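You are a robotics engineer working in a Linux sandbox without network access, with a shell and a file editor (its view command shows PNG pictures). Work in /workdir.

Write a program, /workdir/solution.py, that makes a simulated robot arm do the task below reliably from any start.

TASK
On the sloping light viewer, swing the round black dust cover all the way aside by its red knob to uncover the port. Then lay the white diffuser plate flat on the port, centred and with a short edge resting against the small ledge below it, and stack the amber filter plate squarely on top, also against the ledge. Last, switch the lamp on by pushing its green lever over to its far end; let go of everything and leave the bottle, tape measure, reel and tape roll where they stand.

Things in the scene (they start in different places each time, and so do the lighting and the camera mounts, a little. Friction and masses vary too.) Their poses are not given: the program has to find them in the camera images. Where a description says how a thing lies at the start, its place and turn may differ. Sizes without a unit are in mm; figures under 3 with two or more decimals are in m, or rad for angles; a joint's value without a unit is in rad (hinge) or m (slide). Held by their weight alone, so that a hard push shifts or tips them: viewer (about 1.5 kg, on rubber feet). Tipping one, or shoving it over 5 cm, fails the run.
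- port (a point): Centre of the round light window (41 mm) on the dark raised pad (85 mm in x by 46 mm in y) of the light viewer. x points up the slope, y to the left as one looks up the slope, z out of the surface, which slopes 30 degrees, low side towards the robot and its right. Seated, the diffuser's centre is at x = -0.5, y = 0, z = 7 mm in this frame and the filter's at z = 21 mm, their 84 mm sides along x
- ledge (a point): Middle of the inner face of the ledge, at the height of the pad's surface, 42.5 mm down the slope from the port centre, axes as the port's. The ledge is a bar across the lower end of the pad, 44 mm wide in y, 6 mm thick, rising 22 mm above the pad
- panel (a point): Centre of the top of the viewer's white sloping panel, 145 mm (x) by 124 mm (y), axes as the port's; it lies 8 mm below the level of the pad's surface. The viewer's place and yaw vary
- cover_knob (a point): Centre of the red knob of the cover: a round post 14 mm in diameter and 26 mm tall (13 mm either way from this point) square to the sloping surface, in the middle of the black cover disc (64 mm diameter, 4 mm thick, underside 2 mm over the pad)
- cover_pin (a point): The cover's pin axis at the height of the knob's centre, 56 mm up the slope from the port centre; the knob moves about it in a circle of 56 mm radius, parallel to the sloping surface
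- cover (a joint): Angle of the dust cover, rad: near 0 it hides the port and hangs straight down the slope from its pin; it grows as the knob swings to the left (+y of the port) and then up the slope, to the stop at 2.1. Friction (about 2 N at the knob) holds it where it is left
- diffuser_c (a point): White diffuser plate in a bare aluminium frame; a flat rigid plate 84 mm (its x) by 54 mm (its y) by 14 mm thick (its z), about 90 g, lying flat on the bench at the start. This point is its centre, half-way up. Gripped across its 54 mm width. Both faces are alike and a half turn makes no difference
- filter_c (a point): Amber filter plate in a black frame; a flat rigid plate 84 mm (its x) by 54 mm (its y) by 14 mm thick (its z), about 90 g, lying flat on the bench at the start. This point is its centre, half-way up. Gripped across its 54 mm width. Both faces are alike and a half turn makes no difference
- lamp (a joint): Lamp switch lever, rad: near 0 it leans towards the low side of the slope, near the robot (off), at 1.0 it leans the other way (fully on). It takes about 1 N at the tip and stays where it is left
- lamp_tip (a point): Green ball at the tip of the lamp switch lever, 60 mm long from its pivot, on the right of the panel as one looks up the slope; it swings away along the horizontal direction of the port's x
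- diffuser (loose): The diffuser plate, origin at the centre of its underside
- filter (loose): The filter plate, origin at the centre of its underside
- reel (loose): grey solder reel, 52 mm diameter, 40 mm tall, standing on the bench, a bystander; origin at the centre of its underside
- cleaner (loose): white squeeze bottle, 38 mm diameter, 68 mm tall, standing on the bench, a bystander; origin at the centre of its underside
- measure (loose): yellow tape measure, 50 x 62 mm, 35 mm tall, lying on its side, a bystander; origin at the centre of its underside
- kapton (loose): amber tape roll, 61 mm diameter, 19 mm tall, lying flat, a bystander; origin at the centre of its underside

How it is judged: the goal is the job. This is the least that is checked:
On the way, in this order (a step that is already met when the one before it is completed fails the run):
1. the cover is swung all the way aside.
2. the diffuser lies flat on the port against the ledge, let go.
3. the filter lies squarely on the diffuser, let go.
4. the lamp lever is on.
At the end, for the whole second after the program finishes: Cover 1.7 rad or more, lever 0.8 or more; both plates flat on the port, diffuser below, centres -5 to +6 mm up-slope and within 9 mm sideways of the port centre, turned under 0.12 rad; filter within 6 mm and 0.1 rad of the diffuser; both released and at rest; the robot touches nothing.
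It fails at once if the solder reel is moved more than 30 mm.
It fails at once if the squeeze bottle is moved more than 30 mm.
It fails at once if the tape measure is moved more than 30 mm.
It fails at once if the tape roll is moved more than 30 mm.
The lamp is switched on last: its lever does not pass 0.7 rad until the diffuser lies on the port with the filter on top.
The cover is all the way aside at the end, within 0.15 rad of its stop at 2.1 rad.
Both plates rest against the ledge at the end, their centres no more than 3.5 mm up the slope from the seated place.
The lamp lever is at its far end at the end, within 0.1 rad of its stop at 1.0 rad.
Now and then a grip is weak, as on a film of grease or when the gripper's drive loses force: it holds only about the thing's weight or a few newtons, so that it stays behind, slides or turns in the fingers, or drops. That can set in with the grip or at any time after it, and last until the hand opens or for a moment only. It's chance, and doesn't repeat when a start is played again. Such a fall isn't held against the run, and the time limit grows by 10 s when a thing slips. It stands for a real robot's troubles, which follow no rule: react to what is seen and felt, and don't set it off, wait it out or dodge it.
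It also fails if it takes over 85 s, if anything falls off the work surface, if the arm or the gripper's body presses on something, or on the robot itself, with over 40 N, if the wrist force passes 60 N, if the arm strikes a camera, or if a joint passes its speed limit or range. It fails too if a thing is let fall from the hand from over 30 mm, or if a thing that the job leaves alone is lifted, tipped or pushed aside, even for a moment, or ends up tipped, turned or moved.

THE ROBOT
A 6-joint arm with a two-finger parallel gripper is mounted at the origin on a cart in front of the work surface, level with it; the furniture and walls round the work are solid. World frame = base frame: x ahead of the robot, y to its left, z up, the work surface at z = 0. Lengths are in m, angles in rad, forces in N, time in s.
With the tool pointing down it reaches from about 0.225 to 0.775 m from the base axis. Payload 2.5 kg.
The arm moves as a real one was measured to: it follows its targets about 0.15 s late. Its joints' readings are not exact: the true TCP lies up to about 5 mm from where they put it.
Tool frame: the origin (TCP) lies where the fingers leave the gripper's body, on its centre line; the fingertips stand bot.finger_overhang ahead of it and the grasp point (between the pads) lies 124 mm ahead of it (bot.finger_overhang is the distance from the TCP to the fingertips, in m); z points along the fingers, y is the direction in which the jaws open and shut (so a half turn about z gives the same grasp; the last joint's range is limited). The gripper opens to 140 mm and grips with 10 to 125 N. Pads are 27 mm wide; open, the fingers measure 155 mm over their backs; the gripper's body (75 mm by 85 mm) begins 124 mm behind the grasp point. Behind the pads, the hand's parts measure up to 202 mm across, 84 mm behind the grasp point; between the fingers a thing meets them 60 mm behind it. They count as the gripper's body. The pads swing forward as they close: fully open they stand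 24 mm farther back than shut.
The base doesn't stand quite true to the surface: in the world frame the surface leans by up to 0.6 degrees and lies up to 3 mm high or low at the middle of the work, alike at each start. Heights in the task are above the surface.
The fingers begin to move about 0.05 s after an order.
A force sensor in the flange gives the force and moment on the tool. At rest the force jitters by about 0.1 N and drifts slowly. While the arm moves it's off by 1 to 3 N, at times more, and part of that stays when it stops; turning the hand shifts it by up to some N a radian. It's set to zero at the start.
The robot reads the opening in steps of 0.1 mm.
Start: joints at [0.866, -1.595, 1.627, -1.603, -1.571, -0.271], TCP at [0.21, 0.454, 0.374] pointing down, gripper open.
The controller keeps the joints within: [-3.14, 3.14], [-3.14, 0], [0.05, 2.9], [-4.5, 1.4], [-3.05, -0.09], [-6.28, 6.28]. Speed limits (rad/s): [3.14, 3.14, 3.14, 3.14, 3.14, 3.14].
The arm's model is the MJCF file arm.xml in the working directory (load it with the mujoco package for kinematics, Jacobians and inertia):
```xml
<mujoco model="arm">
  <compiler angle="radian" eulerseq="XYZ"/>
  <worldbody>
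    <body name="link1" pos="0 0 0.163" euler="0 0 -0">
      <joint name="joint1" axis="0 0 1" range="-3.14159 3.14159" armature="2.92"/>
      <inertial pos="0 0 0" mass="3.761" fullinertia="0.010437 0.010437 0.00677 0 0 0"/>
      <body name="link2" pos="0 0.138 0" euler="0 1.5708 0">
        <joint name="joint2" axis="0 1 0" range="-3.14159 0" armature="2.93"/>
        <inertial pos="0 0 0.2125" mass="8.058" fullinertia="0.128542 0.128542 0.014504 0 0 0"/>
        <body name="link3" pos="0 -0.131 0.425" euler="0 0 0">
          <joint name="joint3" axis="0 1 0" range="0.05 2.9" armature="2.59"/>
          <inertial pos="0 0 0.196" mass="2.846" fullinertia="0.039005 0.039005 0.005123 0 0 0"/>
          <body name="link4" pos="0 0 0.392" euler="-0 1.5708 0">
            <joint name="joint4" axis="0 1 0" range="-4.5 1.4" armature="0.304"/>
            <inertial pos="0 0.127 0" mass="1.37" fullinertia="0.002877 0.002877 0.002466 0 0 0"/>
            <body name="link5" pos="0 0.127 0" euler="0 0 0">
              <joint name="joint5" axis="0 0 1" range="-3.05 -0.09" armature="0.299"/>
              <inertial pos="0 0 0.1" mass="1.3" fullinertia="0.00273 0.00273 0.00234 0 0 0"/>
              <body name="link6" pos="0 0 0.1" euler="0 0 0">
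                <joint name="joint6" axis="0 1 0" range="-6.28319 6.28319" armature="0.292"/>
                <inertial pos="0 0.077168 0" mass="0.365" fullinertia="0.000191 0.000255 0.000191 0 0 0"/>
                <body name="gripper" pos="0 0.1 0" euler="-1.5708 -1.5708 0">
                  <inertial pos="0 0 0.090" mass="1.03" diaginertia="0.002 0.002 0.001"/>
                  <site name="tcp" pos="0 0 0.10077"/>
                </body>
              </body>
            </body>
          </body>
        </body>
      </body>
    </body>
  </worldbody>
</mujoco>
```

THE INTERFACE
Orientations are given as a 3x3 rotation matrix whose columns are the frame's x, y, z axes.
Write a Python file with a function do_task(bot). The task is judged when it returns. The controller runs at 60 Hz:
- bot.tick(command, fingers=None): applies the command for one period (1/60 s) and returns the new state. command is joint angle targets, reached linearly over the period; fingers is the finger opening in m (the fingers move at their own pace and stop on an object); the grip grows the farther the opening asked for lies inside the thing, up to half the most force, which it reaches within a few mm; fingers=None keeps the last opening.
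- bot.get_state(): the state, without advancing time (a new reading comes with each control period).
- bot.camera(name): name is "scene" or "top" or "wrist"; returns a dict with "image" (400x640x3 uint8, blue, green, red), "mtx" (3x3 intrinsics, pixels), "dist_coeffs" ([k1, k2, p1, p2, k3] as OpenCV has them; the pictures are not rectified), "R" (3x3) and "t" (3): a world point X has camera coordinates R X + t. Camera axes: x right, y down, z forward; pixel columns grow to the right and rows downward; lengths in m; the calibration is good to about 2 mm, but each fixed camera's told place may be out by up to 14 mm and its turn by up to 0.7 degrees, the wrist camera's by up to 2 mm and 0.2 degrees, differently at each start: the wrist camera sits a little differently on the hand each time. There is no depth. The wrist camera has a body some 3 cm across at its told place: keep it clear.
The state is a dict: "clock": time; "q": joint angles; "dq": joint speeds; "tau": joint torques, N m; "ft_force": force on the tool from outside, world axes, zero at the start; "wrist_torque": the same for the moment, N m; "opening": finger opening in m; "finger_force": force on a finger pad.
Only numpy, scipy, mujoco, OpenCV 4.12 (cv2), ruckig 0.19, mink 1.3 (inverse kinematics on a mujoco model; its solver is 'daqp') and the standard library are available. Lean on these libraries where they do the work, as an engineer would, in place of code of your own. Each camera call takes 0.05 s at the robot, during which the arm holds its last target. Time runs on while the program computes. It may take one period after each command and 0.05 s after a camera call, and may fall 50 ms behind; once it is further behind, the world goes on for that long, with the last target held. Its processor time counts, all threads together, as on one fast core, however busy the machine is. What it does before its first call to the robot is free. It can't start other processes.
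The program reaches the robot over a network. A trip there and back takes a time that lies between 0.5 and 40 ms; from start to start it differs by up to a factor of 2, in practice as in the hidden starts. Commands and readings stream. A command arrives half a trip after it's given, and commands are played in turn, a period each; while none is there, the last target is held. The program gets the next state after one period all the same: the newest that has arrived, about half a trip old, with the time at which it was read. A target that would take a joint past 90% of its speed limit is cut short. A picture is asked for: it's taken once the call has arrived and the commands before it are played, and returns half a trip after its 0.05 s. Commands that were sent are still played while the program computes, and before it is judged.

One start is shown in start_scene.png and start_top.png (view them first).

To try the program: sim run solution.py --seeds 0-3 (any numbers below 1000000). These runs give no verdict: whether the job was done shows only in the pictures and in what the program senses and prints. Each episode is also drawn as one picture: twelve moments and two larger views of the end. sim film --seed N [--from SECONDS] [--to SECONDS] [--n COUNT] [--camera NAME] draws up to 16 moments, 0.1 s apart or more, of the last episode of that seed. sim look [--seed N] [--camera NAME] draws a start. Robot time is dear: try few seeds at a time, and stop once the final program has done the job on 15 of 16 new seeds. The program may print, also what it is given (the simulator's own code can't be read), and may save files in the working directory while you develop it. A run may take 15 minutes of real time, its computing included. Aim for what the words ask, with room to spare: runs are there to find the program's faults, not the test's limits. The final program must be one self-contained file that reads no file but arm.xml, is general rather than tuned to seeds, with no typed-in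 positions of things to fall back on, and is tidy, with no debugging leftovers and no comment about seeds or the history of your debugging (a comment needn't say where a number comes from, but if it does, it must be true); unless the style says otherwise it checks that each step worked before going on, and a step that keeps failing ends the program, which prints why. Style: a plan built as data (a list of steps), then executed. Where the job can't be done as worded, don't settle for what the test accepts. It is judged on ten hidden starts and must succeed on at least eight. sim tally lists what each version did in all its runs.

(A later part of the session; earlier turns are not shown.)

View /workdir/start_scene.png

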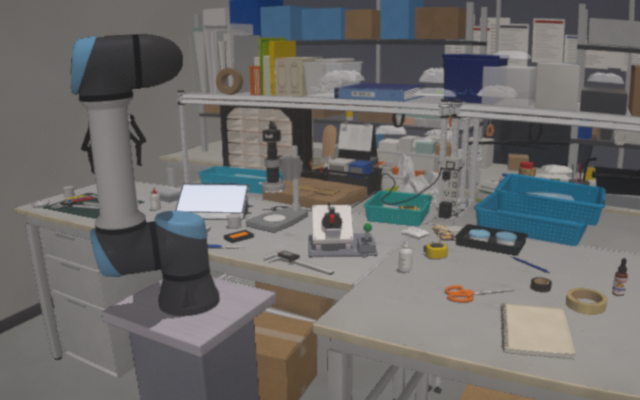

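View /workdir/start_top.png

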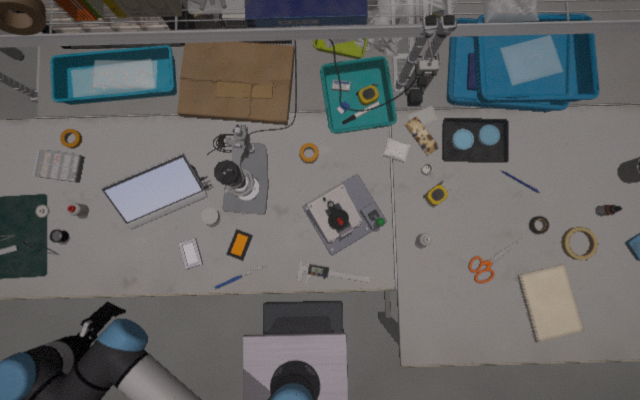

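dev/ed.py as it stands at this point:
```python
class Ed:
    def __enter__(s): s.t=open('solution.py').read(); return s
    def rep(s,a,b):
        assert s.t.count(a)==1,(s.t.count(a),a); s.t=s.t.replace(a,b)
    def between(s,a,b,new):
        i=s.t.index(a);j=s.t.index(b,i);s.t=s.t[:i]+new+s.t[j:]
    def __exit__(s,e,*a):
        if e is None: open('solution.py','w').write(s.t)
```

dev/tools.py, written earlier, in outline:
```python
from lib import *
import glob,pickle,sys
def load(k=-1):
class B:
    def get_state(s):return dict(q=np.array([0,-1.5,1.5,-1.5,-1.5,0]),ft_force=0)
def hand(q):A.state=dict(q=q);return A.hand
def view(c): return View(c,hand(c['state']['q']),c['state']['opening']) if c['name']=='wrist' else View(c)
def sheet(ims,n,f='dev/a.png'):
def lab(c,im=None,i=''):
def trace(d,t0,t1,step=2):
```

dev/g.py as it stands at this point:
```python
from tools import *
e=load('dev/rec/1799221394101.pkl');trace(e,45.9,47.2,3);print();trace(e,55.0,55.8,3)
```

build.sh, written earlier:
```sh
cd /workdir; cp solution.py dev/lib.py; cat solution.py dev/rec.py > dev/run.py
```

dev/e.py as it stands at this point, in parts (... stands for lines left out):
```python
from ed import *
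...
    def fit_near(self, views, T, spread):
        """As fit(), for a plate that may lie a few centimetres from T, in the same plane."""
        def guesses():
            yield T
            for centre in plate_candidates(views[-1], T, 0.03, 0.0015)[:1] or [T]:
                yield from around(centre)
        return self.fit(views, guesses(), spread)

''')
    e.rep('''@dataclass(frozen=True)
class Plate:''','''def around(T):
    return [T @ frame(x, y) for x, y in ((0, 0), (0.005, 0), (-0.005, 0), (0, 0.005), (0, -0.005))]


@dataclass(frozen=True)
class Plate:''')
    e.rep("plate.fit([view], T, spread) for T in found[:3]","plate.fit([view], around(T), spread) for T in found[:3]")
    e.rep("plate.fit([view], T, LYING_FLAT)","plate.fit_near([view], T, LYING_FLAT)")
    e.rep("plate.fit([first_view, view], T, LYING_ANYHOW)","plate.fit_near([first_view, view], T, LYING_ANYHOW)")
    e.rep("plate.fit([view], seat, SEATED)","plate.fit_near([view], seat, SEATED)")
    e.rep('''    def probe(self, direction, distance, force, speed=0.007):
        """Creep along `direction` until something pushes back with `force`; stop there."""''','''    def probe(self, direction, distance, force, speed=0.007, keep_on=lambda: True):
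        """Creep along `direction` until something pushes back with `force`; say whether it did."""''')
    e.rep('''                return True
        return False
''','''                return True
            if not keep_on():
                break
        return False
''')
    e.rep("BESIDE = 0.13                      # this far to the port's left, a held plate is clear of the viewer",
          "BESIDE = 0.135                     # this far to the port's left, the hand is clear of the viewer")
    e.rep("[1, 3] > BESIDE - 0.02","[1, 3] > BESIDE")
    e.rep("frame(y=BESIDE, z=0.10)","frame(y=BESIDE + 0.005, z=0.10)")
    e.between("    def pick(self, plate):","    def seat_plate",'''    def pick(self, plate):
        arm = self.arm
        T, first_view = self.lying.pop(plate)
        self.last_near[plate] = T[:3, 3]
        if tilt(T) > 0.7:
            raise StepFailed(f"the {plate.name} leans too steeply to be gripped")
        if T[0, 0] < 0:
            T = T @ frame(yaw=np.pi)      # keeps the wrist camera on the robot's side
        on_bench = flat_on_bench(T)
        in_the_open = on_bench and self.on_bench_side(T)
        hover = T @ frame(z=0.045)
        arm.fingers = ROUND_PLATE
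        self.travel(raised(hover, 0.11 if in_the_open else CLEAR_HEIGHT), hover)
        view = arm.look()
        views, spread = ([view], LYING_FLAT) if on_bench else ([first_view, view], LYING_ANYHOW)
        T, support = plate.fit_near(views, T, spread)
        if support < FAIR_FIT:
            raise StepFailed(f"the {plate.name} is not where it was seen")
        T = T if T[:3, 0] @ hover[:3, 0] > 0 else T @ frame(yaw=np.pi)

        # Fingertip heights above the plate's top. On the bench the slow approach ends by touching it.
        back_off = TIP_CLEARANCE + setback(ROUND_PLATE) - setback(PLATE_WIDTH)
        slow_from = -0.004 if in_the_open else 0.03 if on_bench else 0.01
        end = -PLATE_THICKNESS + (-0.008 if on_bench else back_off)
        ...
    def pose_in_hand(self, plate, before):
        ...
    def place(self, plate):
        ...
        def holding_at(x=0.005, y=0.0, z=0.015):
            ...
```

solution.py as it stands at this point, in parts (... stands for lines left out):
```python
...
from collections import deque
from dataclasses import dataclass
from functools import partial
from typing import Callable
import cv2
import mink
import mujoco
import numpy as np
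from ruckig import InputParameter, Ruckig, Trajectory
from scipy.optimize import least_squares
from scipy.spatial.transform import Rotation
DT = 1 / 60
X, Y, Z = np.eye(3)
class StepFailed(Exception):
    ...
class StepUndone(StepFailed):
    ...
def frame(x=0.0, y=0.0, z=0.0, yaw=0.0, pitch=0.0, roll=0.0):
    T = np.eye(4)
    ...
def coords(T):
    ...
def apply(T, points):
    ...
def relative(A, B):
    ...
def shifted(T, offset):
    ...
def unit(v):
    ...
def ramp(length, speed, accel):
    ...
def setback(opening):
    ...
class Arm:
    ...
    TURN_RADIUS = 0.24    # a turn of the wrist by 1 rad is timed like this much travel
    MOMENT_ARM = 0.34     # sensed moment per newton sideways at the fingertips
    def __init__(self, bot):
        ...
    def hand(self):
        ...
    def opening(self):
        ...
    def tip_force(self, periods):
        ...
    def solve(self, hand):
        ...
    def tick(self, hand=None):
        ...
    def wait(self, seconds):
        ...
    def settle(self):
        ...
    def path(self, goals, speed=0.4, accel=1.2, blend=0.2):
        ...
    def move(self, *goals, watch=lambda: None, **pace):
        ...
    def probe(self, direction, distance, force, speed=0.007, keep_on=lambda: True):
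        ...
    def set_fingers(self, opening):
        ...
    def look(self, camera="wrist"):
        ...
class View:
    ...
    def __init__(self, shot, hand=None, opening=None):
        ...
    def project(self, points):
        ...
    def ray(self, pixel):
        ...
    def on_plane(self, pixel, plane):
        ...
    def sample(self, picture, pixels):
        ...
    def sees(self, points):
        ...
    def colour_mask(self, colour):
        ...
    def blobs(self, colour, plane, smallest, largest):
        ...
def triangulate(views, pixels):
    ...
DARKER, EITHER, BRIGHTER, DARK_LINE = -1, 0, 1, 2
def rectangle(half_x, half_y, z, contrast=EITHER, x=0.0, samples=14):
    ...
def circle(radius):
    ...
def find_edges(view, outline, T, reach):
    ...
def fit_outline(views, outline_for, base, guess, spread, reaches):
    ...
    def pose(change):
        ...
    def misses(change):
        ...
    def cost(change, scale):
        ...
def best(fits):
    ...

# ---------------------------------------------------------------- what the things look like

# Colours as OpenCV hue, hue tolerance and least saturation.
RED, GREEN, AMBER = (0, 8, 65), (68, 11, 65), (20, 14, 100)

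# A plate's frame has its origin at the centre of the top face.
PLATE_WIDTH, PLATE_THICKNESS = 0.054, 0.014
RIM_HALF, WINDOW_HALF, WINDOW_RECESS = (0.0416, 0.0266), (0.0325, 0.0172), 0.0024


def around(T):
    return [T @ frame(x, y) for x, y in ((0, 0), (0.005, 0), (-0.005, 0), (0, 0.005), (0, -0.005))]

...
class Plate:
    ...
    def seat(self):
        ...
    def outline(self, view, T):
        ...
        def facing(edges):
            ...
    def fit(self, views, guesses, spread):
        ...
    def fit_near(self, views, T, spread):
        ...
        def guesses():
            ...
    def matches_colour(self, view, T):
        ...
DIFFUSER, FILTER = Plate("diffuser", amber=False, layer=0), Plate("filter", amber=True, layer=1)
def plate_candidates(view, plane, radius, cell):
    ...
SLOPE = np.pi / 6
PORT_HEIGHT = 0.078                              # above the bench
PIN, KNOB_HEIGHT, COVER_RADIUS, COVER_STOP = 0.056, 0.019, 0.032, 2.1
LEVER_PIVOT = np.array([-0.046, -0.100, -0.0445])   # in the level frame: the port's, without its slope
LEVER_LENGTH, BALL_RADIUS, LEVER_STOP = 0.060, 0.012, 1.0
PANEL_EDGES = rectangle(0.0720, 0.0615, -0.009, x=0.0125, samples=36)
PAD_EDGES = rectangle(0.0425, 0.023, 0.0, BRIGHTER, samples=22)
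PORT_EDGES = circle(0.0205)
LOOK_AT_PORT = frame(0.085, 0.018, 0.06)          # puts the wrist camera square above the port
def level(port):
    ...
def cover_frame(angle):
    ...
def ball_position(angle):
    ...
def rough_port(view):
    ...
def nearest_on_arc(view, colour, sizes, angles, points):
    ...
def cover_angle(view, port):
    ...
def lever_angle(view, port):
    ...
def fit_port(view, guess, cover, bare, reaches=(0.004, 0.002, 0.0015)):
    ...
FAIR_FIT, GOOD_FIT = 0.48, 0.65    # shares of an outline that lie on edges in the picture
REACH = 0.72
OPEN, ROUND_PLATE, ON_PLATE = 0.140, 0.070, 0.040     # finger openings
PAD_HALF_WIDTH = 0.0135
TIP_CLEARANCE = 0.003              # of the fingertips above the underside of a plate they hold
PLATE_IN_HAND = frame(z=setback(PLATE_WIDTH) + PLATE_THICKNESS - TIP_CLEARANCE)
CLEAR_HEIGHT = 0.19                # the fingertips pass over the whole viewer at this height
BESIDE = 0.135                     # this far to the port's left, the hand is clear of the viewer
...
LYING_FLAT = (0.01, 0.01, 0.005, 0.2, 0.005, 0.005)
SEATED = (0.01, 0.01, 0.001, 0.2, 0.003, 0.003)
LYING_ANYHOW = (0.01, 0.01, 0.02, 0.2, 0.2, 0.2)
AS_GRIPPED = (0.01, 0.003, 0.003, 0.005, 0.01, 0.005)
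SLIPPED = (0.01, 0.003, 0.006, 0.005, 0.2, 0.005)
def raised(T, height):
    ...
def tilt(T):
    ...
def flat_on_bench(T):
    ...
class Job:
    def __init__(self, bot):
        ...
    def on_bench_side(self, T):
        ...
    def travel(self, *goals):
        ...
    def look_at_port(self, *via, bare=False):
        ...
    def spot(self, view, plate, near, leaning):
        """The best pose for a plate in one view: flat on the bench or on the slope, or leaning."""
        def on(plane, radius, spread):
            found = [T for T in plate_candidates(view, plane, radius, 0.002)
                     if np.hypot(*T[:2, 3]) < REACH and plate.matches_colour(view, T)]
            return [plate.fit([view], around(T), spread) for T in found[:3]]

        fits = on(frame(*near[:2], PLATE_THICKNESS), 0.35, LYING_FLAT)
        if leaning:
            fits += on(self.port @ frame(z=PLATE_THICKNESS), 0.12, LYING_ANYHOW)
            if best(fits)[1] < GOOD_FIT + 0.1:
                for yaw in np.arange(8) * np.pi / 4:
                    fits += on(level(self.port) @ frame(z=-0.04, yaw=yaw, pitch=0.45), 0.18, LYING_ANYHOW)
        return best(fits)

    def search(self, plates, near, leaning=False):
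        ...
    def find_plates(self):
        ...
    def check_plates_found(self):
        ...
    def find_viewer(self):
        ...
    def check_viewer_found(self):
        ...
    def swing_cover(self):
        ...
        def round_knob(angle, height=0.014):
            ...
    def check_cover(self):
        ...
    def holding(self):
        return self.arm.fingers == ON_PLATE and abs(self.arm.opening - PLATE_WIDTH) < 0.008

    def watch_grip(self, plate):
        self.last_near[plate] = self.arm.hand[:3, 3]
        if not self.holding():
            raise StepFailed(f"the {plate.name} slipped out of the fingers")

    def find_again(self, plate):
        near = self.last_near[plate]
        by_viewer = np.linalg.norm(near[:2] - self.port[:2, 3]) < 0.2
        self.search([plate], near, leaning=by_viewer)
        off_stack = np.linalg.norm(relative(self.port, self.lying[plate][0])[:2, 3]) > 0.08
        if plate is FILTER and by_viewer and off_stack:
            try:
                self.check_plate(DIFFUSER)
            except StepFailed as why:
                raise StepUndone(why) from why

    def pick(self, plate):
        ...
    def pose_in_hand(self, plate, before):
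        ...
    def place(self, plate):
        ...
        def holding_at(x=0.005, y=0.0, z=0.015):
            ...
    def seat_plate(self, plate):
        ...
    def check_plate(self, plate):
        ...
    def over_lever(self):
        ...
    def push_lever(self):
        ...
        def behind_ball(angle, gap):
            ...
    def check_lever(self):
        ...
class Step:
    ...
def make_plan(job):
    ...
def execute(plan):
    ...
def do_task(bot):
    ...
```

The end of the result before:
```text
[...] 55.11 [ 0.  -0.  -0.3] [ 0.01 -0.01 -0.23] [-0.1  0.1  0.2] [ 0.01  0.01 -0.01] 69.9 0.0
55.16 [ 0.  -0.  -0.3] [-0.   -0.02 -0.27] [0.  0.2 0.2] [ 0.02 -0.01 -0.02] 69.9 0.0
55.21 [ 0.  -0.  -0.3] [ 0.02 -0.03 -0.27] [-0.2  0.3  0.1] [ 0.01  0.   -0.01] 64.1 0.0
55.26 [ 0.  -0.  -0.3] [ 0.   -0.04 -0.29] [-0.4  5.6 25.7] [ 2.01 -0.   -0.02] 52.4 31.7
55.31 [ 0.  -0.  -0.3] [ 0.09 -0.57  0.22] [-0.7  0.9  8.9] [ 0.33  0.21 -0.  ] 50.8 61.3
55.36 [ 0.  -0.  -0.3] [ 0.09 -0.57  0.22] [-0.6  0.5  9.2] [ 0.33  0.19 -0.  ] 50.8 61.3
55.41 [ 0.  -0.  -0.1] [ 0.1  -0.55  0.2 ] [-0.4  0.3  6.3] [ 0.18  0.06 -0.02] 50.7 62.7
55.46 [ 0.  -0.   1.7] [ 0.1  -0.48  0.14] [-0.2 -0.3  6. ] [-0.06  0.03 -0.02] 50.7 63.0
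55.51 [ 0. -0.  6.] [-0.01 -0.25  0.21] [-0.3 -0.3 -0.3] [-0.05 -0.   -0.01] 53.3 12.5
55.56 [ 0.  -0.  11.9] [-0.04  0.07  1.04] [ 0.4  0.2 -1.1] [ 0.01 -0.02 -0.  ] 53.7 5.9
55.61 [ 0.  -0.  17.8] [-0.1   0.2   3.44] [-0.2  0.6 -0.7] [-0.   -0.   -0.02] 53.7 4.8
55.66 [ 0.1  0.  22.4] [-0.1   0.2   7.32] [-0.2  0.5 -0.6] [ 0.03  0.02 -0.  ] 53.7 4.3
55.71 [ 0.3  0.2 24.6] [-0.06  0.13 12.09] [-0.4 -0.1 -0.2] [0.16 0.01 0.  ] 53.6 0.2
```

```bash
cd /workdir; cat > dev/e.py <<'E'
from ed import *
with Ed() as e:
    e.rep('''            fits += on(self.port @ frame(z=PLATE_THICKNESS), 0.12, LYING_ANYHOW)
            if best(fits)[1] < GOOD_FIT + 0.1:
''','''            fits += on(self.port @ frame(z=PLATE_THICKNESS), 0.12, LYING_FLAT)
            if best(fits)[1] < GOOD_FIT + 0.1:
                fits += on(self.port @ frame(z=PLATE_THICKNESS), 0.12, LYING_ANYHOW)
''')
    e.rep('''        views, spread = ([view], LYING_FLAT) if on_bench else ([first_view, view], LYING_ANYHOW)
        T, support = plate.fit_near(views, T, spread)
''','''        if on_bench or tilt(relative(self.port, T)) < 0.03:
            T, support = plate.fit_near([view], T, LYING_FLAT)
        else:
            T, support = plate.fit_near([first_view, view], T, LYING_ANYHOW)
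''')
    e.rep("(-0.008 if on_bench else back_off)","(-0.008 if on_bench else back_off + 0.003)")
    e.rep('''        if T[0, 0] < 0:
''','''        x, y, z = relative(self.port, T)[:3, 3]
        if abs(x) < 0.09 and abs(y) < 0.105 and z < -0.03:
            raise StepFailed(f"the {plate.name} lies too close under the viewer's panel to be gripped")
        if T[0, 0] < 0:
''')
E
python dev/e.py; sh dev/build.sh
inj(){ (cat dev/run.py dev/inject.py; echo "INJ=$2") > dev/inj$1.py; sim run dev/inj$1.py --seeds $1 | grep -v "   port"; }
inj 14 "{'diffuser':(1.6,.15,.058),'filter':(4.4,.15,.058)}"; inj 1 "{'diffuser':(4.0,.15,.058),'filter':(2.0,.06,.056)}"
```

```text
seed 14: ran (30.69 s, 2.99 s of it while the program computed)
  peaks (forces smoothed over 0.04 s; joint_speed as a share of its limit): {'wrist_N': 13.61, 'joint_speed': 0.83}
  printed:
      2.7    fit diffuser [ 0.5057  0.1397  0.0134  0.1194 -0.0001  0.0001] 0.74
      2.7    fit filter [ 0.4534  0.2613  0.0122 -0.4428  0.0005 -0.0003] 1.00
      2.7 find the plates: done, diffuser at 0.506, 0.140, filter at 0.453, 0.261
      6.7 find the viewer: done, port at 0.503, -0.223, yaw 0.80
     12.4    probe True 5.1 of 10.0
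     15.2 swing the cover aside: done, at 2.11 rad
     17.9    fit diffuser [0.5047 0.1389 0.0113 0.1228 0.0004 0.0001] 0.67
     20.6    probe True 8.2 of 18.0
     23.0 INJECTED
     23.4 seat the diffuser: the diffuser slipped out of the fingers
     25.4    fit diffuser [ 0.4403 -0.148   0.0243 -1.1999 -0.001   0.0009] 0.92
     25.4    fit diffuser [ 0.2539 -0.2752  0.0139 -1.5722 -0.0001  0.0001] 0.51
     25.4 seat the diffuser: the diffuser lies too close under the viewer's panel to be gripped
     26.9    fit diffuser [ 0.442  -0.1481  0.0174 -1.2028 -0.0003  0.0002] 0.91
     26.9    fit diffuser [ 0.5587 -0.3435  0.0136  0.8648  0.0002 -0.0003] 0.47
     26.9    fit diffuser [ 0.4188 -0.1574  0.0947  2.0483 -0.1801 -0.4939] 0.52
     26.9 seat the diffuser: the diffuser lies too close under the viewer's panel to be gripped
     27.9    fit diffuser [ 0.4422 -0.148   0.0168 -1.2042 -0.0003  0.0002] 0.91
     27.9    fit diffuser [ 0.4194 -0.1575  0.0939  2.051  -0.1787 -0.4942] 0.47
     27.9 seat the diffuser: the diffuser lies too close under the viewer's panel to be gripped
     28.7    fit diffuser [ 0.4422 -0.148   0.0171 -1.2015 -0.0003  0.0001] 0.91
     28.7    fit diffuser [ 0.4189 -0.1577  0.095   2.0415 -0.1837 -0.4925] 0.48
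     28.7 seat the diffuser: the diffuser lies too close under the viewer's panel to be gripped
     28.7 Stopping: could not seat the diffuser in 5 tries.
    dev/rec/1799221553581.pkl
seed 14 drawn, picture: /workdir/pics/film_29_14.png
1 run
seed 1: ran (49.93 s, 0.59 s of it while the program computed)
  peaks (forces smoothed over 0.04 s; joint_speed as a share of its limit): {'wrist_N': 16.43, 'joint_speed': 0.8}
  printed:
      2.9    fit diffuser [ 0.4818  0.2688  0.0092 -0.211   0.0001  0.    ] 0.96
      2.9    fit filter [ 0.4805  0.0586  0.0149  0.0616  0.0009 -0.0001] 0.91
      2.9 find the plates: done, diffuser at 0.482, 0.269, filter at 0.481, 0.059
      6.5 find the viewer: done, port at 0.565, -0.118, yaw 0.83
     11.9    probe True 4.1 of 10.0
     14.7 swing the cover aside: done, at 2.11 rad
     17.6    fit diffuser [ 0.4798  0.2697  0.0094 -0.2101 -0.0001 -0.0004] 0.86
     20.1    probe True 7.6 of 18.0
     23.2    fit diffuser [-0.0004 -0.001   0.0101  0.0024  0.0053  0.0001] 0.77
     24.5    fit diffuser [-0.0004 -0.001   0.01    0.0042  0.0082  0.0004] 0.85
     24.9 INJECTED
     25.0    probe False 0.0 of 20.0
     26.8    fit diffuser [ 0.5603 -0.1235  0.09    0.832  -0.5229 -0.0004] 0.76
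     26.8 seat the diffuser: done, 0.3 mm up-slope, -0.3 mm left, -0.1 mm high, turned 0.000 rad
     29.3    fit filter [ 0.4794  0.0592  0.0135  0.0608  0.0018 -0.0002] 0.96
     32.2    probe True 9.7 of 18.0
     34.8    fit filter [-0.0004 -0.001   0.0119  0.0006  0.0008  0.0002] 0.97
     34.9 INJECTED
     36.0    fit filter [-0.0005 -0.001   0.0117  0.0013  0.0033 -0.0001] 0.90
     38.6    probe True 14.0 of 20.0
     40.0    probe True 5.1 of 10.0
     41.7    fit filter [ 0.5553 -0.1293  0.1027  0.8321 -0.5232  0.0002] 0.85
     41.7 stack the filter: done, 0.2 mm up-slope, -0.5 mm left, 0.5 mm high, turned -0.001 rad
     47.0    probe True 5.3 of 14.0
     48.5 switch the lamp on: done, at 1.02 rad
    dev/rec/1799221609132.pkl
seed 1 drawn, picture: /workdir/pics/film_30_1.png
1 run
```

```bash
cd /workdir; cat > dev/g.py <<'E'
from tools import *
d=load('dev/rec/1799221553581.pkl');P=d['pics']
sheet([lab(c) for c in P[6:8]],2)
for q,f,s in d['log']:
    if 22.6<s['clock']<23.5 and round(s['clock']*60)%4==0:print(round(s['clock'],2),hand(s['q'])[:3,3],f,s['opening'])
port=frame(.503,-.223,.078,.8,-SLOPE);print(coords(relative(level(port),frame(.442,-.148,.017,-1.2))))
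v=view(P[7])
for u in[(268,73)]:pass
E
python dev/g.py
```

View /workdir/dev/a.png

```text
22.61 [ 0.4349 -0.0169  0.088 ] 0.04 0.050518
22.68 [ 0.428  -0.0323  0.0907] 0.04 0.050518
22.73 [ 0.4229 -0.0439  0.0928] 0.04 0.050518
22.79 [ 0.4161 -0.0591  0.0954] 0.04 0.050518
22.81 [ 0.4145 -0.0628  0.0961] 0.04 0.050518
22.88 [ 0.4086 -0.0765  0.0986] 0.058 0.050518
22.93 [ 0.4049 -0.085   0.1003] 0.058 0.050518
22.99 [ 0.4013 -0.0933  0.1021] 0.058 0.057754
23.01 [ 0.4007 -0.0948  0.1024] 0.058 0.057888
23.07 [ 0.3989 -0.0987  0.1033] 0.04 0.058022000000000004
23.12 [ 0.3982 -0.1002  0.1036] 0.04 0.048106
23.19 [ 0.3977 -0.101   0.1039] 0.04 0.040066000000000004
23.21 [ 0.3977 -0.1011  0.1039] 0.04 0.040066000000000004
23.27 [ 0.3976 -0.1014  0.104 ] 0.04 0.040066000000000004
23.32 [ 0.3975 -0.1015  0.104 ] 0.04 0.040066000000000004
23.39 [ 0.3975 -0.1015  0.104 ] 0.04 0.040066000000000004
23.41 [ 0.3975 -0.1015  0.1041] 0.04 0.040066000000000004
[ 0.0113  0.096  -0.061  -2.      0.      0.    ]
```

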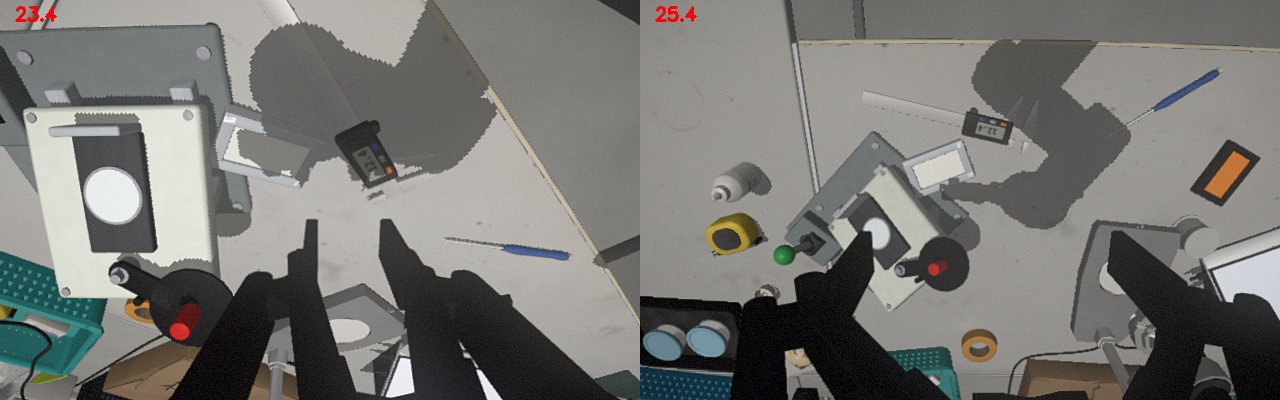

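```bash
cd /workdir; cat > dev/e.py <<'E'
from ed import *
with Ed() as e:
    e.rep("PLATE_WIDTH, PLATE_THICKNESS = 0.054, 0.014","PLATE_LENGTH, PLATE_WIDTH, PLATE_THICKNESS = 0.084, 0.054, 0.014")
    e.rep('''        self.search([plate], near, leaning=by_viewer)
''','''        self.search([plate], near, leaning=by_viewer)
        if self.against_viewer(self.lying[plate][0]):
            self.pull_clear(plate)
            self.search([plate], self.last_near[plate], leaning=True)
''')
    e.rep('''    def find_again(self, plate):
''','''    def against_viewer(self, T):
        """Whether a plate lies low on the viewer's left, too close to it for the usual grip."""
        x, y, z = relative(level(self.port), T)[:3, 3]
        return abs(x) < 0.13 and 0.06 < y < BESIDE and z < -0.025

    def pull_clear(self, plate):
        """Pinch a fallen plate's outer part, the jaws parallel to the viewer's side, and slide it out."""
        arm = self.arm
        T, _ = self.lying.pop(plate)
        yaw = coords(T)[3]
        quarter_turns = round((coords(self.port)[3] - np.pi / 2 - yaw) / (np.pi / 2))
        span, outward = (PLATE_LENGTH, 0.010) if quarter_turns % 2 else (PLATE_WIDTH, 0.022)
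        grip = frame(*T[:2, 3], yaw=yaw + quarter_turns * np.pi / 2) @ frame(x=-outward)
        arm.fingers = span + 0.018
        arm.move(raised(grip, CLEAR_HEIGHT), raised(grip, 0.05))
        arm.probe(-Z, 0.07, 4.5, speed=0.012)
        arm.move(shifted(arm.target, (TIP_CLEARANCE + setback(span + 0.018) - setback(span)) * Z))
        arm.wait(0.1)
        arm.set_fingers(span - 0.014)
        arm.move(shifted(arm.target, 0.003 * Z), shifted(arm.target, 0.003 * Z + 0.075 * Y), speed=0.1)
        arm.settle()
        arm.set_fingers(span + 0.018)
        self.last_near[plate] = arm.target[:3, 3]
        arm.move(raised(arm.target, CLEAR_HEIGHT))

    def find_again(self, plate):
''')
    e.rep('''        T, first_view = self.lying.pop(plate)
        self.last_near''','''        T, first_view = self.lying.pop(plate)
        self.last_near''')
E
python dev/e.py; sh dev/build.sh
inj(){ (cat dev/run.py dev/inject.py; echo "INJ=$2") > dev/inj$1.py; sim run dev/inj$1.py --seeds $1 | grep -v "   port"; }
inj 14 "{'diffuser':(1.6,.15,.058),'filter':(4.4,.15,.058)}"; inj 7 "{'filter':(2.35,.15,.058)}"
```

```text
seed 14: ran (64.24 s, 5.29 s of it while the program computed)
  peaks (forces smoothed over 0.04 s; joint_speed as a share of its limit): {'wrist_N': 18.07, 'joint_speed': 0.83}
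  printed:
      2.7    fit diffuser [ 0.5057  0.1397  0.0134  0.1194 -0.0001  0.0001] 0.74
      2.7    fit filter [ 0.4534  0.2613  0.0122 -0.4428  0.0005 -0.0003] 1.00
      2.7 find the plates: done, diffuser at 0.506, 0.140, filter at 0.453, 0.261
      6.7 find the viewer: done, port at 0.503, -0.223, yaw 0.80
     12.4    probe True 5.1 of 10.0
     15.2 swing the cover aside: done, at 2.11 rad
     17.9    fit diffuser [0.5047 0.1389 0.0113 0.1228 0.0004 0.0001] 0.67
     20.6    probe True 8.2 of 18.0
     23.0 INJECTED
     23.4 seat the diffuser: the diffuser slipped out of the fingers
     25.4    fit diffuser [ 0.4403 -0.148   0.0243 -1.1999 -0.001   0.0009] 0.92
     25.4    fit diffuser [ 0.2539 -0.2752  0.0139 -1.5722 -0.0001  0.0001] 0.51
     28.5    probe True 0.6 of 70.0
     33.1    fit diffuser [ 0.4404 -0.1469  0.0257 -1.2065 -0.0018 -0.0007] 0.84
     33.1 seat the diffuser: the diffuser lies too close under the viewer's panel to be gripped
     34.7    fit diffuser [ 0.4422 -0.148   0.0168 -1.2021 -0.0002  0.0002] 0.91
     34.7    fit diffuser [ 0.4191 -0.1574  0.0943  2.0512 -0.1786 -0.4943] 0.49
     38.2    probe True 0.1 of 70.0
     42.8    fit diffuser [ 0.4403 -0.1468  0.0263 -1.2065 -0.0018 -0.0007] 0.84
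     42.8 seat the diffuser: the diffuser lies too close under the viewer's panel to be gripped
     44.5    fit diffuser [ 0.442  -0.1482  0.0178 -1.2019 -0.0003  0.0002] 0.93
     44.5    fit diffuser [ 0.4189 -0.1572  0.0947  2.053  -0.1776 -0.4947] 0.49
     48.0    probe True 0.1 of 70.0
     52.6    fit diffuser [ 0.4403 -0.1468  0.0262 -1.2078 -0.0018 -0.0006] 0.84
     52.6 seat the diffuser: the diffuser lies too close under the viewer's panel to be gripped
     54.2    fit diffuser [ 0.4421 -0.1482  0.0175 -1.2018 -0.0002  0.0003] 0.93
     57.6    probe True 0.1 of 70.0
     62.2    fit diffuser [ 0.4403 -0.1468  0.026  -1.207  -0.0018 -0.0008] 0.83
     62.2 seat the diffuser: the diffuser lies too close under the viewer's panel to be gripped
     62.2 Stopping: could not seat the diffuser in 5 tries.
    dev/rec/1799221720239.pkl
seed 14 drawn, picture: /workdir/pics/film_31_14.png
1 run
seed 7: ran (76.07 s, 0.92 s of it while the program computed)
  peaks (forces smoothed over 0.04 s; joint_speed as a share of its limit): {'wrist_N': 22.62, 'joint_speed': 0.78}
  printed:
      2.9    fit diffuser [ 0.4556  0.3239  0.007   0.4372  0.0007 -0.0014] 0.98
      2.9    fit filter [ 0.4614  0.076   0.0139 -0.3878  0.0008 -0.0004] 1.00
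      2.9 find the plates: done, diffuser at 0.456, 0.324, filter at 0.461, 0.076
      6.3 find the viewer: done, port at 0.531, -0.080, yaw 0.58
     11.9    probe True 5.3 of 10.0
     14.7 swing the cover aside: done, at 2.12 rad
     17.4    fit diffuser [ 0.4537  0.324   0.0086  0.4363  0.0011 -0.0015] 0.86
     19.8    probe True 7.2 of 18.0
     22.4    fit diffuser [-0.0006 -0.      0.0102  0.0007  0.0046 -0.    ] 0.83
     23.7    fit diffuser [-0.0009 -0.0001  0.0109 -0.0002  0.0092 -0.0001] 0.84
     26.4    probe True 15.2 of 20.0
     27.8    probe True 4.9 of 10.0
     29.5    fit diffuser [ 0.5257 -0.0843  0.0884  0.5775 -0.5238  0.0022] 0.79
     29.5 seat the diffuser: done, 0.1 mm up-slope, -0.9 mm left, -0.8 mm high, turned -0.005 rad
     32.1    fit filter [ 0.4596  0.0766  0.0133 -0.3867  0.001  -0.0005] 0.99
     34.9    probe True 9.8 of 18.0
     37.6    fit filter [-0.0006 -0.0002  0.0127  0.0016 -0.0037 -0.0005] 0.88
     38.0 INJECTED
     38.2 stack the filter: the filter slipped out of the fingers
     39.9    fit filter [0.4726 0.0304 0.0143 0.8564 0.0008 0.0002] 0.99
     47.5    probe True 61.3 of 70.0
     51.8    fit filter [ 0.4733  0.1059  0.0135  0.8579  0.0007 -0.0002] 0.99
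     53.9    fit diffuser [ 0.5252 -0.0843  0.0892  0.5806 -0.5236  0.0017] 0.80
     56.1    fit filter [ 0.4718  0.1066  0.0125  0.8587  0.0027 -0.    ] 0.97
     58.9    probe True 9.1 of 18.0
     61.0    fit filter [-0.0004 -0.0002  0.0124  0.0011 -0.0006 -0.0005] 0.89
     62.3    fit filter [-0.0005 -0.0002  0.0125  0.0021 -0.0026 -0.0007] 0.80
     64.7    probe True 14.1 of 20.0
     66.2    probe True 5.4 of 10.0
     67.9    fit filter [ 0.5188 -0.0884  0.1023  0.5807 -0.5237  0.0005] 0.86
     67.9 stack the filter: done, 0.0 mm up-slope, -0.6 mm left, 1.0 mm high, turned -0.002 rad
     73.1    probe True 4.8 of 14.0
     74.7 switch the lamp on: done, at 1.00 rad
    dev/rec/1799221793002.pkl
seed 7 drawn, picture: /workdir/pics/film_32_7.png
1 run
```

```bash
cd /workdir; sim film --seed 14 --from 27.6 --to 29 --n 4 --camera wrist; cat > dev/g.py <<'E'
from tools import *
trace(load('dev/rec/1799221720239.pkl'),27.6,28.7,4)
E
python dev/g.py; cp $(ls -t pics/part* | head -1) dev/a.png
```

View /workdir/dev/a.png

```text
picture: /workdir/pics/part_1_14.png
27.60 [ -0.5  -0.3 -30.5] [ 0. -0.  0.] [0. 0. 0.] [0. 0. 0.] 72.0 0.0
27.67 [ -0.5  -0.3 -33.9] [ -0.31  -0.21 -14.78] [-0.  -2.1  1.8] [-0.02 -0.01  0.  ] 72.0 0.0
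27.73 [ -0.5  -0.3 -34.3] [ -0.56  -0.4  -24.78] [ 0.  -4.1  0.7] [-0.02 -0.01 -0.03] 72.0 0.0
27.80 [ -0.5  -0.3 -34.3] [ -0.65  -0.46 -30.22] [-1.1 -3.7  0.1] [-0.03 -0.01 -0.  ] 72.0 0.0
27.87 [ -0.5  -0.3 -34.3] [ -0.56  -0.39 -32.55] [-0.1 -3.1  0.6] [-0.03  0.   -0.  ] 72.0 0.0
27.93 [ -0.5  -0.3 -34.3] [ -0.56  -0.37 -33.62] [-0.3 -3.2  1. ] [-0.03  0.01  0.  ] 72.0 0.0
28.00 [ -0.5  -0.3 -34.3] [ -0.51  -0.34 -34.03] [ 0.1 -2.8  1.3] [-0.02  0.01 -0.01] 72.0 0.0
28.07 [ -0.5  -0.3 -34.3] [ -0.5   -0.31 -34.18] [ 0.2 -3.   1.8] [-0.04  0.03  0.  ] 72.0 0.0
28.13 [ -0.5  -0.3 -34.3] [ -0.46  -0.3  -34.21] [ 0.3 -3.4  2. ] [-0.02  0.03  0.01] 72.0 0.0
28.20 [ -0.5  -0.3 -34.3] [ -0.46  -0.29 -34.23] [ 0.  -3.1  2.1] [-0.02  0.04  0.  ] 72.0 0.0
28.27 [ -0.5  -0.3 -34.4] [ -0.44  -0.29 -34.23] [-0.1 -3.2  2.2] [-0.05  0.04  0.  ] 72.0 0.0
28.33 [ -0.5  -0.3 -35.1] [ -0.45  -0.28 -34.28] [-0.  -3.4  2.9] [-0.07  0.04  0.01] 72.0 0.0
28.40 [ -0.5  -0.3 -35.9] [ -0.4   -0.24 -34.46] [-0.5 -4.1  4.1] [-0.06  0.15  0.03] 72.0 0.0
28.47 [ -0.5  -0.3 -36.7] [ -0.3   -0.17 -34.85] [-1.4 -5.   7.7] [-0.21  0.33  0.08] 72.0 0.0
28.53 [ -0.5  -0.3 -34.6] [ -0.23  -0.14 -35.27] [-2.6 -6.8 11.1] [-0.52  0.58  0.12] 72.0 0.0
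28.60 [ -0.5  -0.3 -32.4] [ -0.25  -0.26 -35.04] [-0.9 -5.3  6. ] [-0.46  0.16  0.02] 72.0 0.0
28.67 [ -0.5  -0.3 -29.8] [ -0.42  -0.36 -34.31] [-0.  -2.7  1. ] [-0.01  0.01 -0.  ] 72.0 0.0
```

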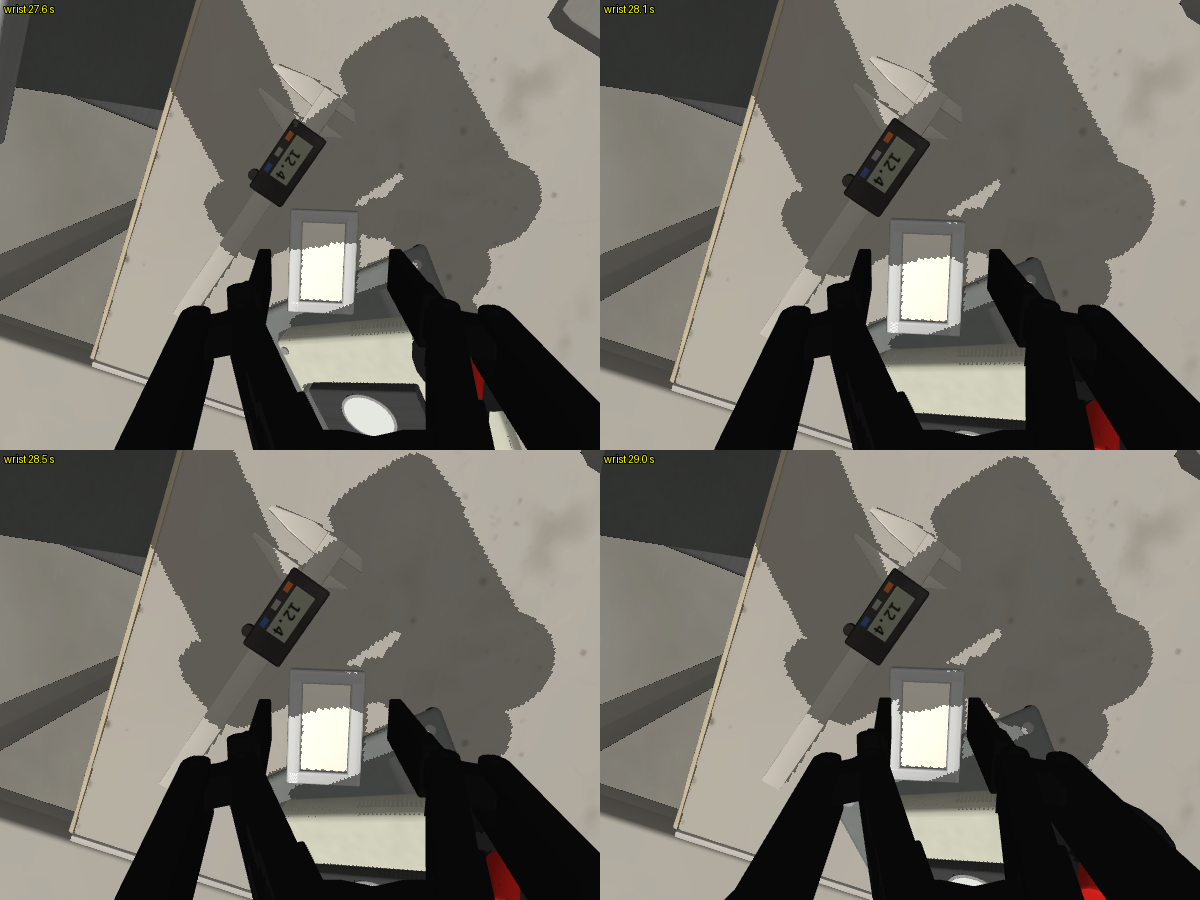

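```bash
cd /workdir; cat > dev/e.py <<'E'
from ed import *
with Ed() as e:
    e.rep('''        """Pinch a fallen plate's outer part, the jaws parallel to the viewer's side, and slide it out."""''',
'''        """Pinch a fallen plate's outer part and slide it out. The jaws open along the viewer's side,
        and the hand leans away from it to clear the swung cover."""''')
    e.rep("@ frame(x=-outward)\n","@ frame(x=-outward, pitch=-0.4)\n        self.last_near[plate] = T[:3, 3]\n")
    e.rep('''        arm.probe(-Z, 0.07, 4.5, speed=0.012)
''','''        arm.probe(-Z, 0.07, 4.5, speed=0.012)
        if arm.hand[2, 3] > T[2, 3]:
            arm.move(raised(grip, CLEAR_HEIGHT))
            raise StepFailed(f"the viewer keeps the fingers from reaching the {plate.name}")
''')
    e.rep('''        arm.move(shifted(arm.target, (TIP_CLEARANCE + setback(span + 0.018) - setback(span)) * Z))''','''        arm.move(shifted(arm.target, (0.001 + setback(span + 0.018) - setback(span)) * Z))''')
    e.rep("        self.last_near[plate] = arm.target[:3, 3]\n","")
    e.rep("self.search([plate], self.last_near[plate], leaning=True)","self.search([plate], self.arm.target[:3, 3], leaning=True)")
E
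python dev/e.py; sh dev/build.sh
inj(){ (cat dev/run.py dev/inject.py; echo "INJ=$2") > dev/inj$1.py; sim run dev/inj$1.py --seeds $1 | grep -v "   port"; }
inj 14 "{'diffuser':(1.6,.15,.058),'filter':(4.0,.15,.058)}"; sim run dev/run.py --seeds 18,20
```

```text
seed 14: ran (74.02 s, 4.23 s of it while the program computed)
  peaks (forces smoothed over 0.04 s; joint_speed as a share of its limit): {'wrist_N': 24.21, 'joint_speed': 0.83}
  printed:
      2.6    fit diffuser [ 0.5057  0.1396  0.0133  0.12   -0.0003  0.0001] 0.74
      2.6    fit filter [ 0.4534  0.2612  0.0119 -0.4439  0.0007 -0.0002] 1.00
      2.6 find the plates: done, diffuser at 0.506, 0.140, filter at 0.453, 0.261
      6.8 find the viewer: done, port at 0.503, -0.223, yaw 0.80
     12.4    probe True 5.1 of 10.0
     15.2 swing the cover aside: done, at 2.11 rad
     17.9    fit diffuser [0.5049 0.1391 0.0104 0.1298 0.0002 0.0001] 0.70
     20.5    probe True 7.3 of 18.0
     22.9 INJECTED
     23.3 seat the diffuser: the diffuser slipped out of the fingers
     25.2    fit diffuser [ 0.4481 -0.1406  0.0147  0.8676 -0.0007 -0.0006] 0.69
     25.2    fit diffuser [ 0.2539 -0.2751  0.0135 -1.5711 -0.0003  0.0001] 0.51
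     25.2    fit diffuser [ 0.4178 -0.1446  0.0955  0.9841 -0.5162 -0.0929] 0.55
     25.2    fit diffuser [ 0.4249 -0.1387  0.0917  0.9991 -0.5543 -0.2732] 0.59
     25.2    fit diffuser [ 0.4438 -0.1435  0.0211  0.7387  0.3715 -0.2453] 0.65
     25.2    fit diffuser [ 0.4464 -0.1438  0.0138  0.7467  0.3535 -0.3096] 0.65
     25.2    fit diffuser [ 0.4496 -0.1413  0.0115  0.8743 -0.0743 -0.3156] 0.92
     25.2    fit diffuser [ 0.4461 -0.1419  0.0188 -2.1588  0.3997  0.3529] 0.86
     25.2    fit diffuser [ 0.4405 -0.1416  0.0341 -2.1426  0.4861  0.1135] 0.80
     25.2    fit diffuser [ 0.4248 -0.1429  0.0708 -2.2094  0.2487 -0.1623] 0.68
     25.2    fit diffuser [ 0.4229 -0.152   0.0872 -0.6152  0.4387  0.1918] 0.57
     25.2    fit diffuser [ 0.442  -0.1399  0.0337  0.8279  0.1298 -0.0581] 0.88
     35.0    probe True 53.6 of 70.0
     39.3    fit diffuser [ 0.4495 -0.0651  0.0097  0.8525  0.0008  0.0004] 0.83
     41.6    fit diffuser [ 0.4471 -0.0632  0.0116  0.8524  0.0014  0.0003] 0.79
     43.7    probe True 4.8 of 18.0
     45.9    fit diffuser [-0.0002  0.0007  0.0085 -0.0023  0.006   0.0001] 0.76
     47.2    fit diffuser [-0.0001  0.0008  0.0087 -0.0008  0.0064 -0.0003] 0.83
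     49.7    probe True 15.3 of 20.0
     51.1    probe True 4.5 of 10.0
     52.8    fit diffuser [ 0.4983 -0.2281  0.0904  0.801  -0.5232 -0.0006] 0.71
     52.8 seat the diffuser: done, 0.5 mm up-slope, -0.6 mm left, 0.9 mm high, turned 0.000 rad
     56.0    fit filter [ 0.452   0.261   0.0118 -0.442   0.0009 -0.0004] 0.98
     58.8    probe True 10.0 of 18.0
     62.3    fit filter [-0.0005  0.0005  0.0126  0.0001 -0.0018 -0.0002] 0.92
     63.5    fit filter [-0.0006  0.0006  0.0123  0.0003 -0.     -0.0005] 0.86
     63.6 INJECTED
     64.0    probe False 0.0 of 20.0
     65.8    fit filter [ 0.4928 -0.2335  0.1029  0.8008 -0.5237 -0.0006] 0.76
     65.8 stack the filter: done, -0.0 mm up-slope, -0.4 mm left, 0.9 mm high, turned 0.001 rad
     71.1    probe True 5.4 of 14.0
     72.6 switch the lamp on: done, at 1.02 rad
    dev/rec/1799221899815.pkl
seed 14 drawn, picture: /workdir/pics/film_33_14.png
1 run
seed 18: ran (52.28 s, 0.58 s of it while the program computed)
  peaks (forces smoothed over 0.04 s; joint_speed as a share of its limit): {'wrist_N': 15.22, 'joint_speed': 0.73}
  printed:
      2.6    fit diffuser [ 0.5107  0.0673  0.0134 -0.2221 -0.0004  0.0004] 0.93
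      2.6    fit filter [0.3975 0.2531 0.013  0.3304 0.0002 0.0002] 0.99
      2.6 find the plates: done, diffuser at 0.511, 0.067, filter at 0.397, 0.253
      6.2    port [ 0.5687 -0.0916  0.0791  0.5266 -0.5226 -0.0019] 0.85
      6.2 find the viewer: done, port at 0.569, -0.092, yaw 0.53
     11.6    probe True 4.4 of 10.0
     14.5    port [ 0.5685 -0.0918  0.0799  0.5263 -0.5231 -0.0021] 0.91
     14.5 swing the cover aside: done, at 2.11 rad
     16.9    fit diffuser [ 0.5101  0.0664  0.0122 -0.2207 -0.0003  0.0002] 0.89
     19.6    probe True 8.5 of 18.0
     22.1    fit diffuser [-0.0004  0.0007  0.0111  0.      0.0039 -0.0003] 0.77
     23.4    fit diffuser [-0.0005  0.0006  0.0115 -0.0005  0.0073 -0.0001] 0.81
     26.2    probe True 15.8 of 20.0
     27.6    probe True 4.9 of 10.0
     29.3    port [ 0.5687 -0.0919  0.0795  0.528  -0.5234 -0.0009] 0.79
     29.3    fit diffuser [ 0.5624 -0.0954  0.0916  0.5354 -0.5233 -0.0046] 0.71
     29.3 seat the diffuser: done, 0.4 mm up-slope, 0.2 mm left, 0.1 mm high, turned 0.006 rad
     31.8    fit filter [ 0.396   0.2531  0.012   0.3295  0.0013 -0.0001] 0.99
     34.7    probe True 9.9 of 18.0
     37.2    fit filter [-0.0006  0.0005  0.0129  0.0004  0.0001  0.0002] 0.91
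     38.4    fit filter [-0.0008  0.0005  0.0133  0.0006 -0.0005  0.    ] 0.88
     40.9    probe True 14.1 of 20.0
     42.3    probe True 5.1 of 10.0
     44.0    port [ 0.5689 -0.0919  0.0794  0.5241 -0.5233 -0.0009] 0.74
     44.0    fit filter [ 0.5559 -0.0993  0.1041  0.5266 -0.5233 -0.0022] 0.86
     44.0 stack the filter: done, -0.1 mm up-slope, 0.0 mm left, 0.8 mm high, turned 0.002 rad
     49.4    probe True 6.0 of 14.0
     50.9 switch the lamp on: done, at 1.04 rad
    dev/rec/1799221951571.pkl
seed 20: ran (52.64 s, 0.82 s of it while the program computed)
  peaks (forces smoothed over 0.04 s; joint_speed as a share of its limit): {'wrist_N': 16.5, 'joint_speed': 0.89}
  printed:
      2.6    fit diffuser [ 0.4592  0.0499  0.0156  0.529   0.0001 -0.0005] 0.82
      2.6    fit filter [ 0.4004  0.2731  0.012  -0.1438  0.0005 -0.0006] 0.99
      2.6 find the plates: done, diffuser at 0.459, 0.050, filter at 0.400, 0.273
      6.6    port [ 0.4916 -0.123   0.0772  0.6829 -0.5223 -0.0009] 0.82
      6.6 find the viewer: done, port at 0.492, -0.123, yaw 0.68
     12.3    probe True 5.4 of 10.0
     15.1    port [ 0.4916 -0.1231  0.0779  0.6807 -0.5214 -0.0025] 0.84
     15.1 swing the cover aside: done, at 2.11 rad
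     17.4    fit diffuser [ 0.4589  0.0496  0.0087  0.5311 -0.0001 -0.0002] 0.82
     19.6    probe True 4.8 of 18.0
     21.8    fit diffuser [-0.0023  0.0004  0.0111  0.0012 -0.0002 -0.0007] 0.78
     23.1    fit diffuser [-0.0018  0.0004  0.0105  0.0013  0.0015 -0.0013] 0.74
     25.8    probe True 15.6 of 20.0
     27.2    probe True 4.6 of 10.0
     28.9    port [ 0.492  -0.1231  0.077   0.6814 -0.5225 -0.0001] 0.89
     28.9    fit diffuser [ 0.4871 -0.1273  0.0879  0.6851 -0.5225 -0.0019] 0.97
     28.9 seat the diffuser: done, 0.3 mm up-slope, -0.2 mm left, -1.4 mm high, turned 0.003 rad
     31.7    fit filter [ 0.3985  0.2732  0.0117 -0.1418  0.0012 -0.0009] 0.93
     34.6    probe True 9.8 of 18.0
     37.5    fit filter [-0.0007  0.0004  0.0127  0.0005 -0.0009 -0.0004] 0.97
     38.8    fit filter [-0.0006  0.0004  0.0122  0.0014  0.0005 -0.001 ] 0.88
     41.1    probe True 12.7 of 20.0
     42.5    probe True 4.9 of 10.0
     44.3    port [ 0.492  -0.1231  0.0771  0.6817 -0.5225 -0.    ] 0.95
     44.3    fit filter [ 0.481  -0.1325  0.1017  0.6807 -0.5225  0.0005] 0.69
     44.3 stack the filter: done, 0.3 mm up-slope, -0.4 mm left, 0.6 mm high, turned -0.001 rad
     49.7    probe True 5.6 of 14.0
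     51.2 switch the lamp on: done, at 1.02 rad
    dev/rec/1799221950772.pkl
seed 18 drawn, picture: /workdir/pics/film_35_18.png
seed 20 drawn, picture: /workdir/pics/film_35_20.png
2 run
```

```bash
cd /workdir; cat > dev/e.py <<'E'
from ed import *
with Ed() as e:
    e.rep("slow_from = -0.004 if","slow_from = -0.002 if")
E
python dev/e.py; sh dev/build.sh; (cat dev/run.py; cat <<'E'
_sf=Arm.set_fingers; SK=[frame(x=.014,z=.004,pitch=.2),frame(x=.010,z=.004,pitch=-.2)]
def sf(self,o):
    if o==ON_PLATE and SK: self.move(self.target@SK.pop(0),speed=.05);self.settle()
    _sf(self,o)
Arm.set_fingers=sf
E
) > dev/skew.py; sim run dev/skew.py --seeds 5 | grep -v "   port"; cat > dev/g.py <<'E'
from tools import *
e=load('dev/rec/1799221950772.pkl')
q=np.array([l[2]['dq'] for l in e['log']]);t=np.array([l[2]['clock'] for l in e['log']]);m=abs(q).max(1)>2.3;print(np.c_[t[m],q[m]][::3].round(1))
E
python dev/g.py
```

```text
seed 5: ran (57.18 s, 1.01 s of it while the program computed)
  peaks (forces smoothed over 0.04 s; joint_speed as a share of its limit): {'wrist_N': 17.06, 'joint_speed': 0.84}
  printed:
      2.5    fit diffuser [ 0.4308  0.1371  0.0061 -0.4925  0.      0.0003] 0.87
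      2.5    fit filter [ 0.3852  0.3465  0.0101 -0.1878  0.0006 -0.0002] 1.00
      2.5 find the plates: done, diffuser at 0.431, 0.137, filter at 0.385, 0.346
      6.4 find the viewer: done, port at 0.523, -0.080, yaw 0.60
     12.3    probe True 7.1 of 10.0
     15.1 swing the cover aside: done, at 2.12 rad
     17.9    fit diffuser [ 0.429   0.1381  0.0086 -0.4872  0.0002  0.0002] 0.94
     20.4    probe True 7.5 of 20.0
     24.8    fit diffuser [ 0.0028  0.0004  0.0088 -0.0004 -0.0019 -0.0001] 0.23
     24.8    fit diffuser [-0.0155  0.0007  0.0029  0.0025 -0.1215 -0.0001] 0.77
     26.1    fit diffuser [-0.0159  0.0007  0.0035  0.0045 -0.123  -0.0003] 0.71
     28.2    probe True 10.5 of 20.0
     29.6    probe True 4.8 of 10.0
     31.2    fit diffuser [ 0.5176 -0.0838  0.087   0.5878 -0.5242  0.0064] 0.76
     31.2 seat the diffuser: done, -0.2 mm up-slope, -0.1 mm left, -1.1 mm high, turned -0.012 rad
     34.0    fit filter [ 0.3838  0.3463  0.0094 -0.1887  0.0015 -0.0001] 0.99
     36.9    probe True 10.3 of 20.0
     41.3    fit filter None 0.00
     41.3    fit filter [-0.0084  0.0009  0.0078  0.0004  0.1873  0.0001] 0.96
     42.9    fit filter [-0.0082  0.001   0.0067  0.0006  0.1899  0.0009] 0.87
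     45.7    probe True 16.4 of 20.0
     47.0    probe True 4.4 of 10.0
     48.8    fit filter [ 0.5119 -0.0886  0.1001  0.5974 -0.5233  0.0012] 0.86
     48.8 stack the filter: done, 0.1 mm up-slope, -0.7 mm left, 0.9 mm high, turned -0.003 rad
     54.2    probe True 6.0 of 14.0
     55.8 switch the lamp on: done, at 0.99 rad
    dev/rec/1799222027542.pkl
seed 5 drawn, picture: /workdir/pics/film_36_5.png
1 run
[[ 3.9 -1.7 -0.9  0.8 -0.   0.8 -2.3]
 [ 4.  -1.9 -0.9  0.8  0.1  0.9 -2.5]
 [ 4.  -2.  -0.8  0.7  0.3  0.9 -2.6]
 [ 4.  -2.  -0.7  0.6  0.5  0.9 -2.7]
 [ 4.1 -2.  -0.6  0.5  0.6  0.9 -2.7]
 [ 4.2 -2.  -0.4  0.4  0.7  0.8 -2.8]
 [ 4.2 -2.  -0.2  0.3  0.7  0.7 -2.8]
 [ 4.2 -1.9 -0.1  0.2  0.8  0.7 -2.8]
 [ 4.3 -1.8  0.1  0.1  0.7  0.5 -2.8]
 [ 4.4 -1.5  0.3  0.1  0.6  0.4 -2.4]
 [16.3  2.1  1.1 -0.4 -1.1 -1.2  2.4]
 [16.4  2.1  1.3 -0.6 -0.9 -1.2  2.4]
 [30.1  1.6  0.   0.2 -1.  -0.6  2.4]
 [30.2  1.7  0.2  0.1 -1.  -0.7  2.6]
 [30.2  1.8  0.3  0.  -1.  -0.8  2.7]
 [30.3  1.9  0.5 -0.1 -0.9 -0.8  2.7]
 [30.3  1.9  0.7 -0.2 -0.8 -0.9  2.8]
 [30.4  1.9  0.8 -0.3 -0.7 -0.8  2.7]
 [30.4  1.8  0.9 -0.4 -0.5 -0.8  2.5]
 [30.5  1.6  0.9 -0.5 -0.4 -0.7  2.4]]
```

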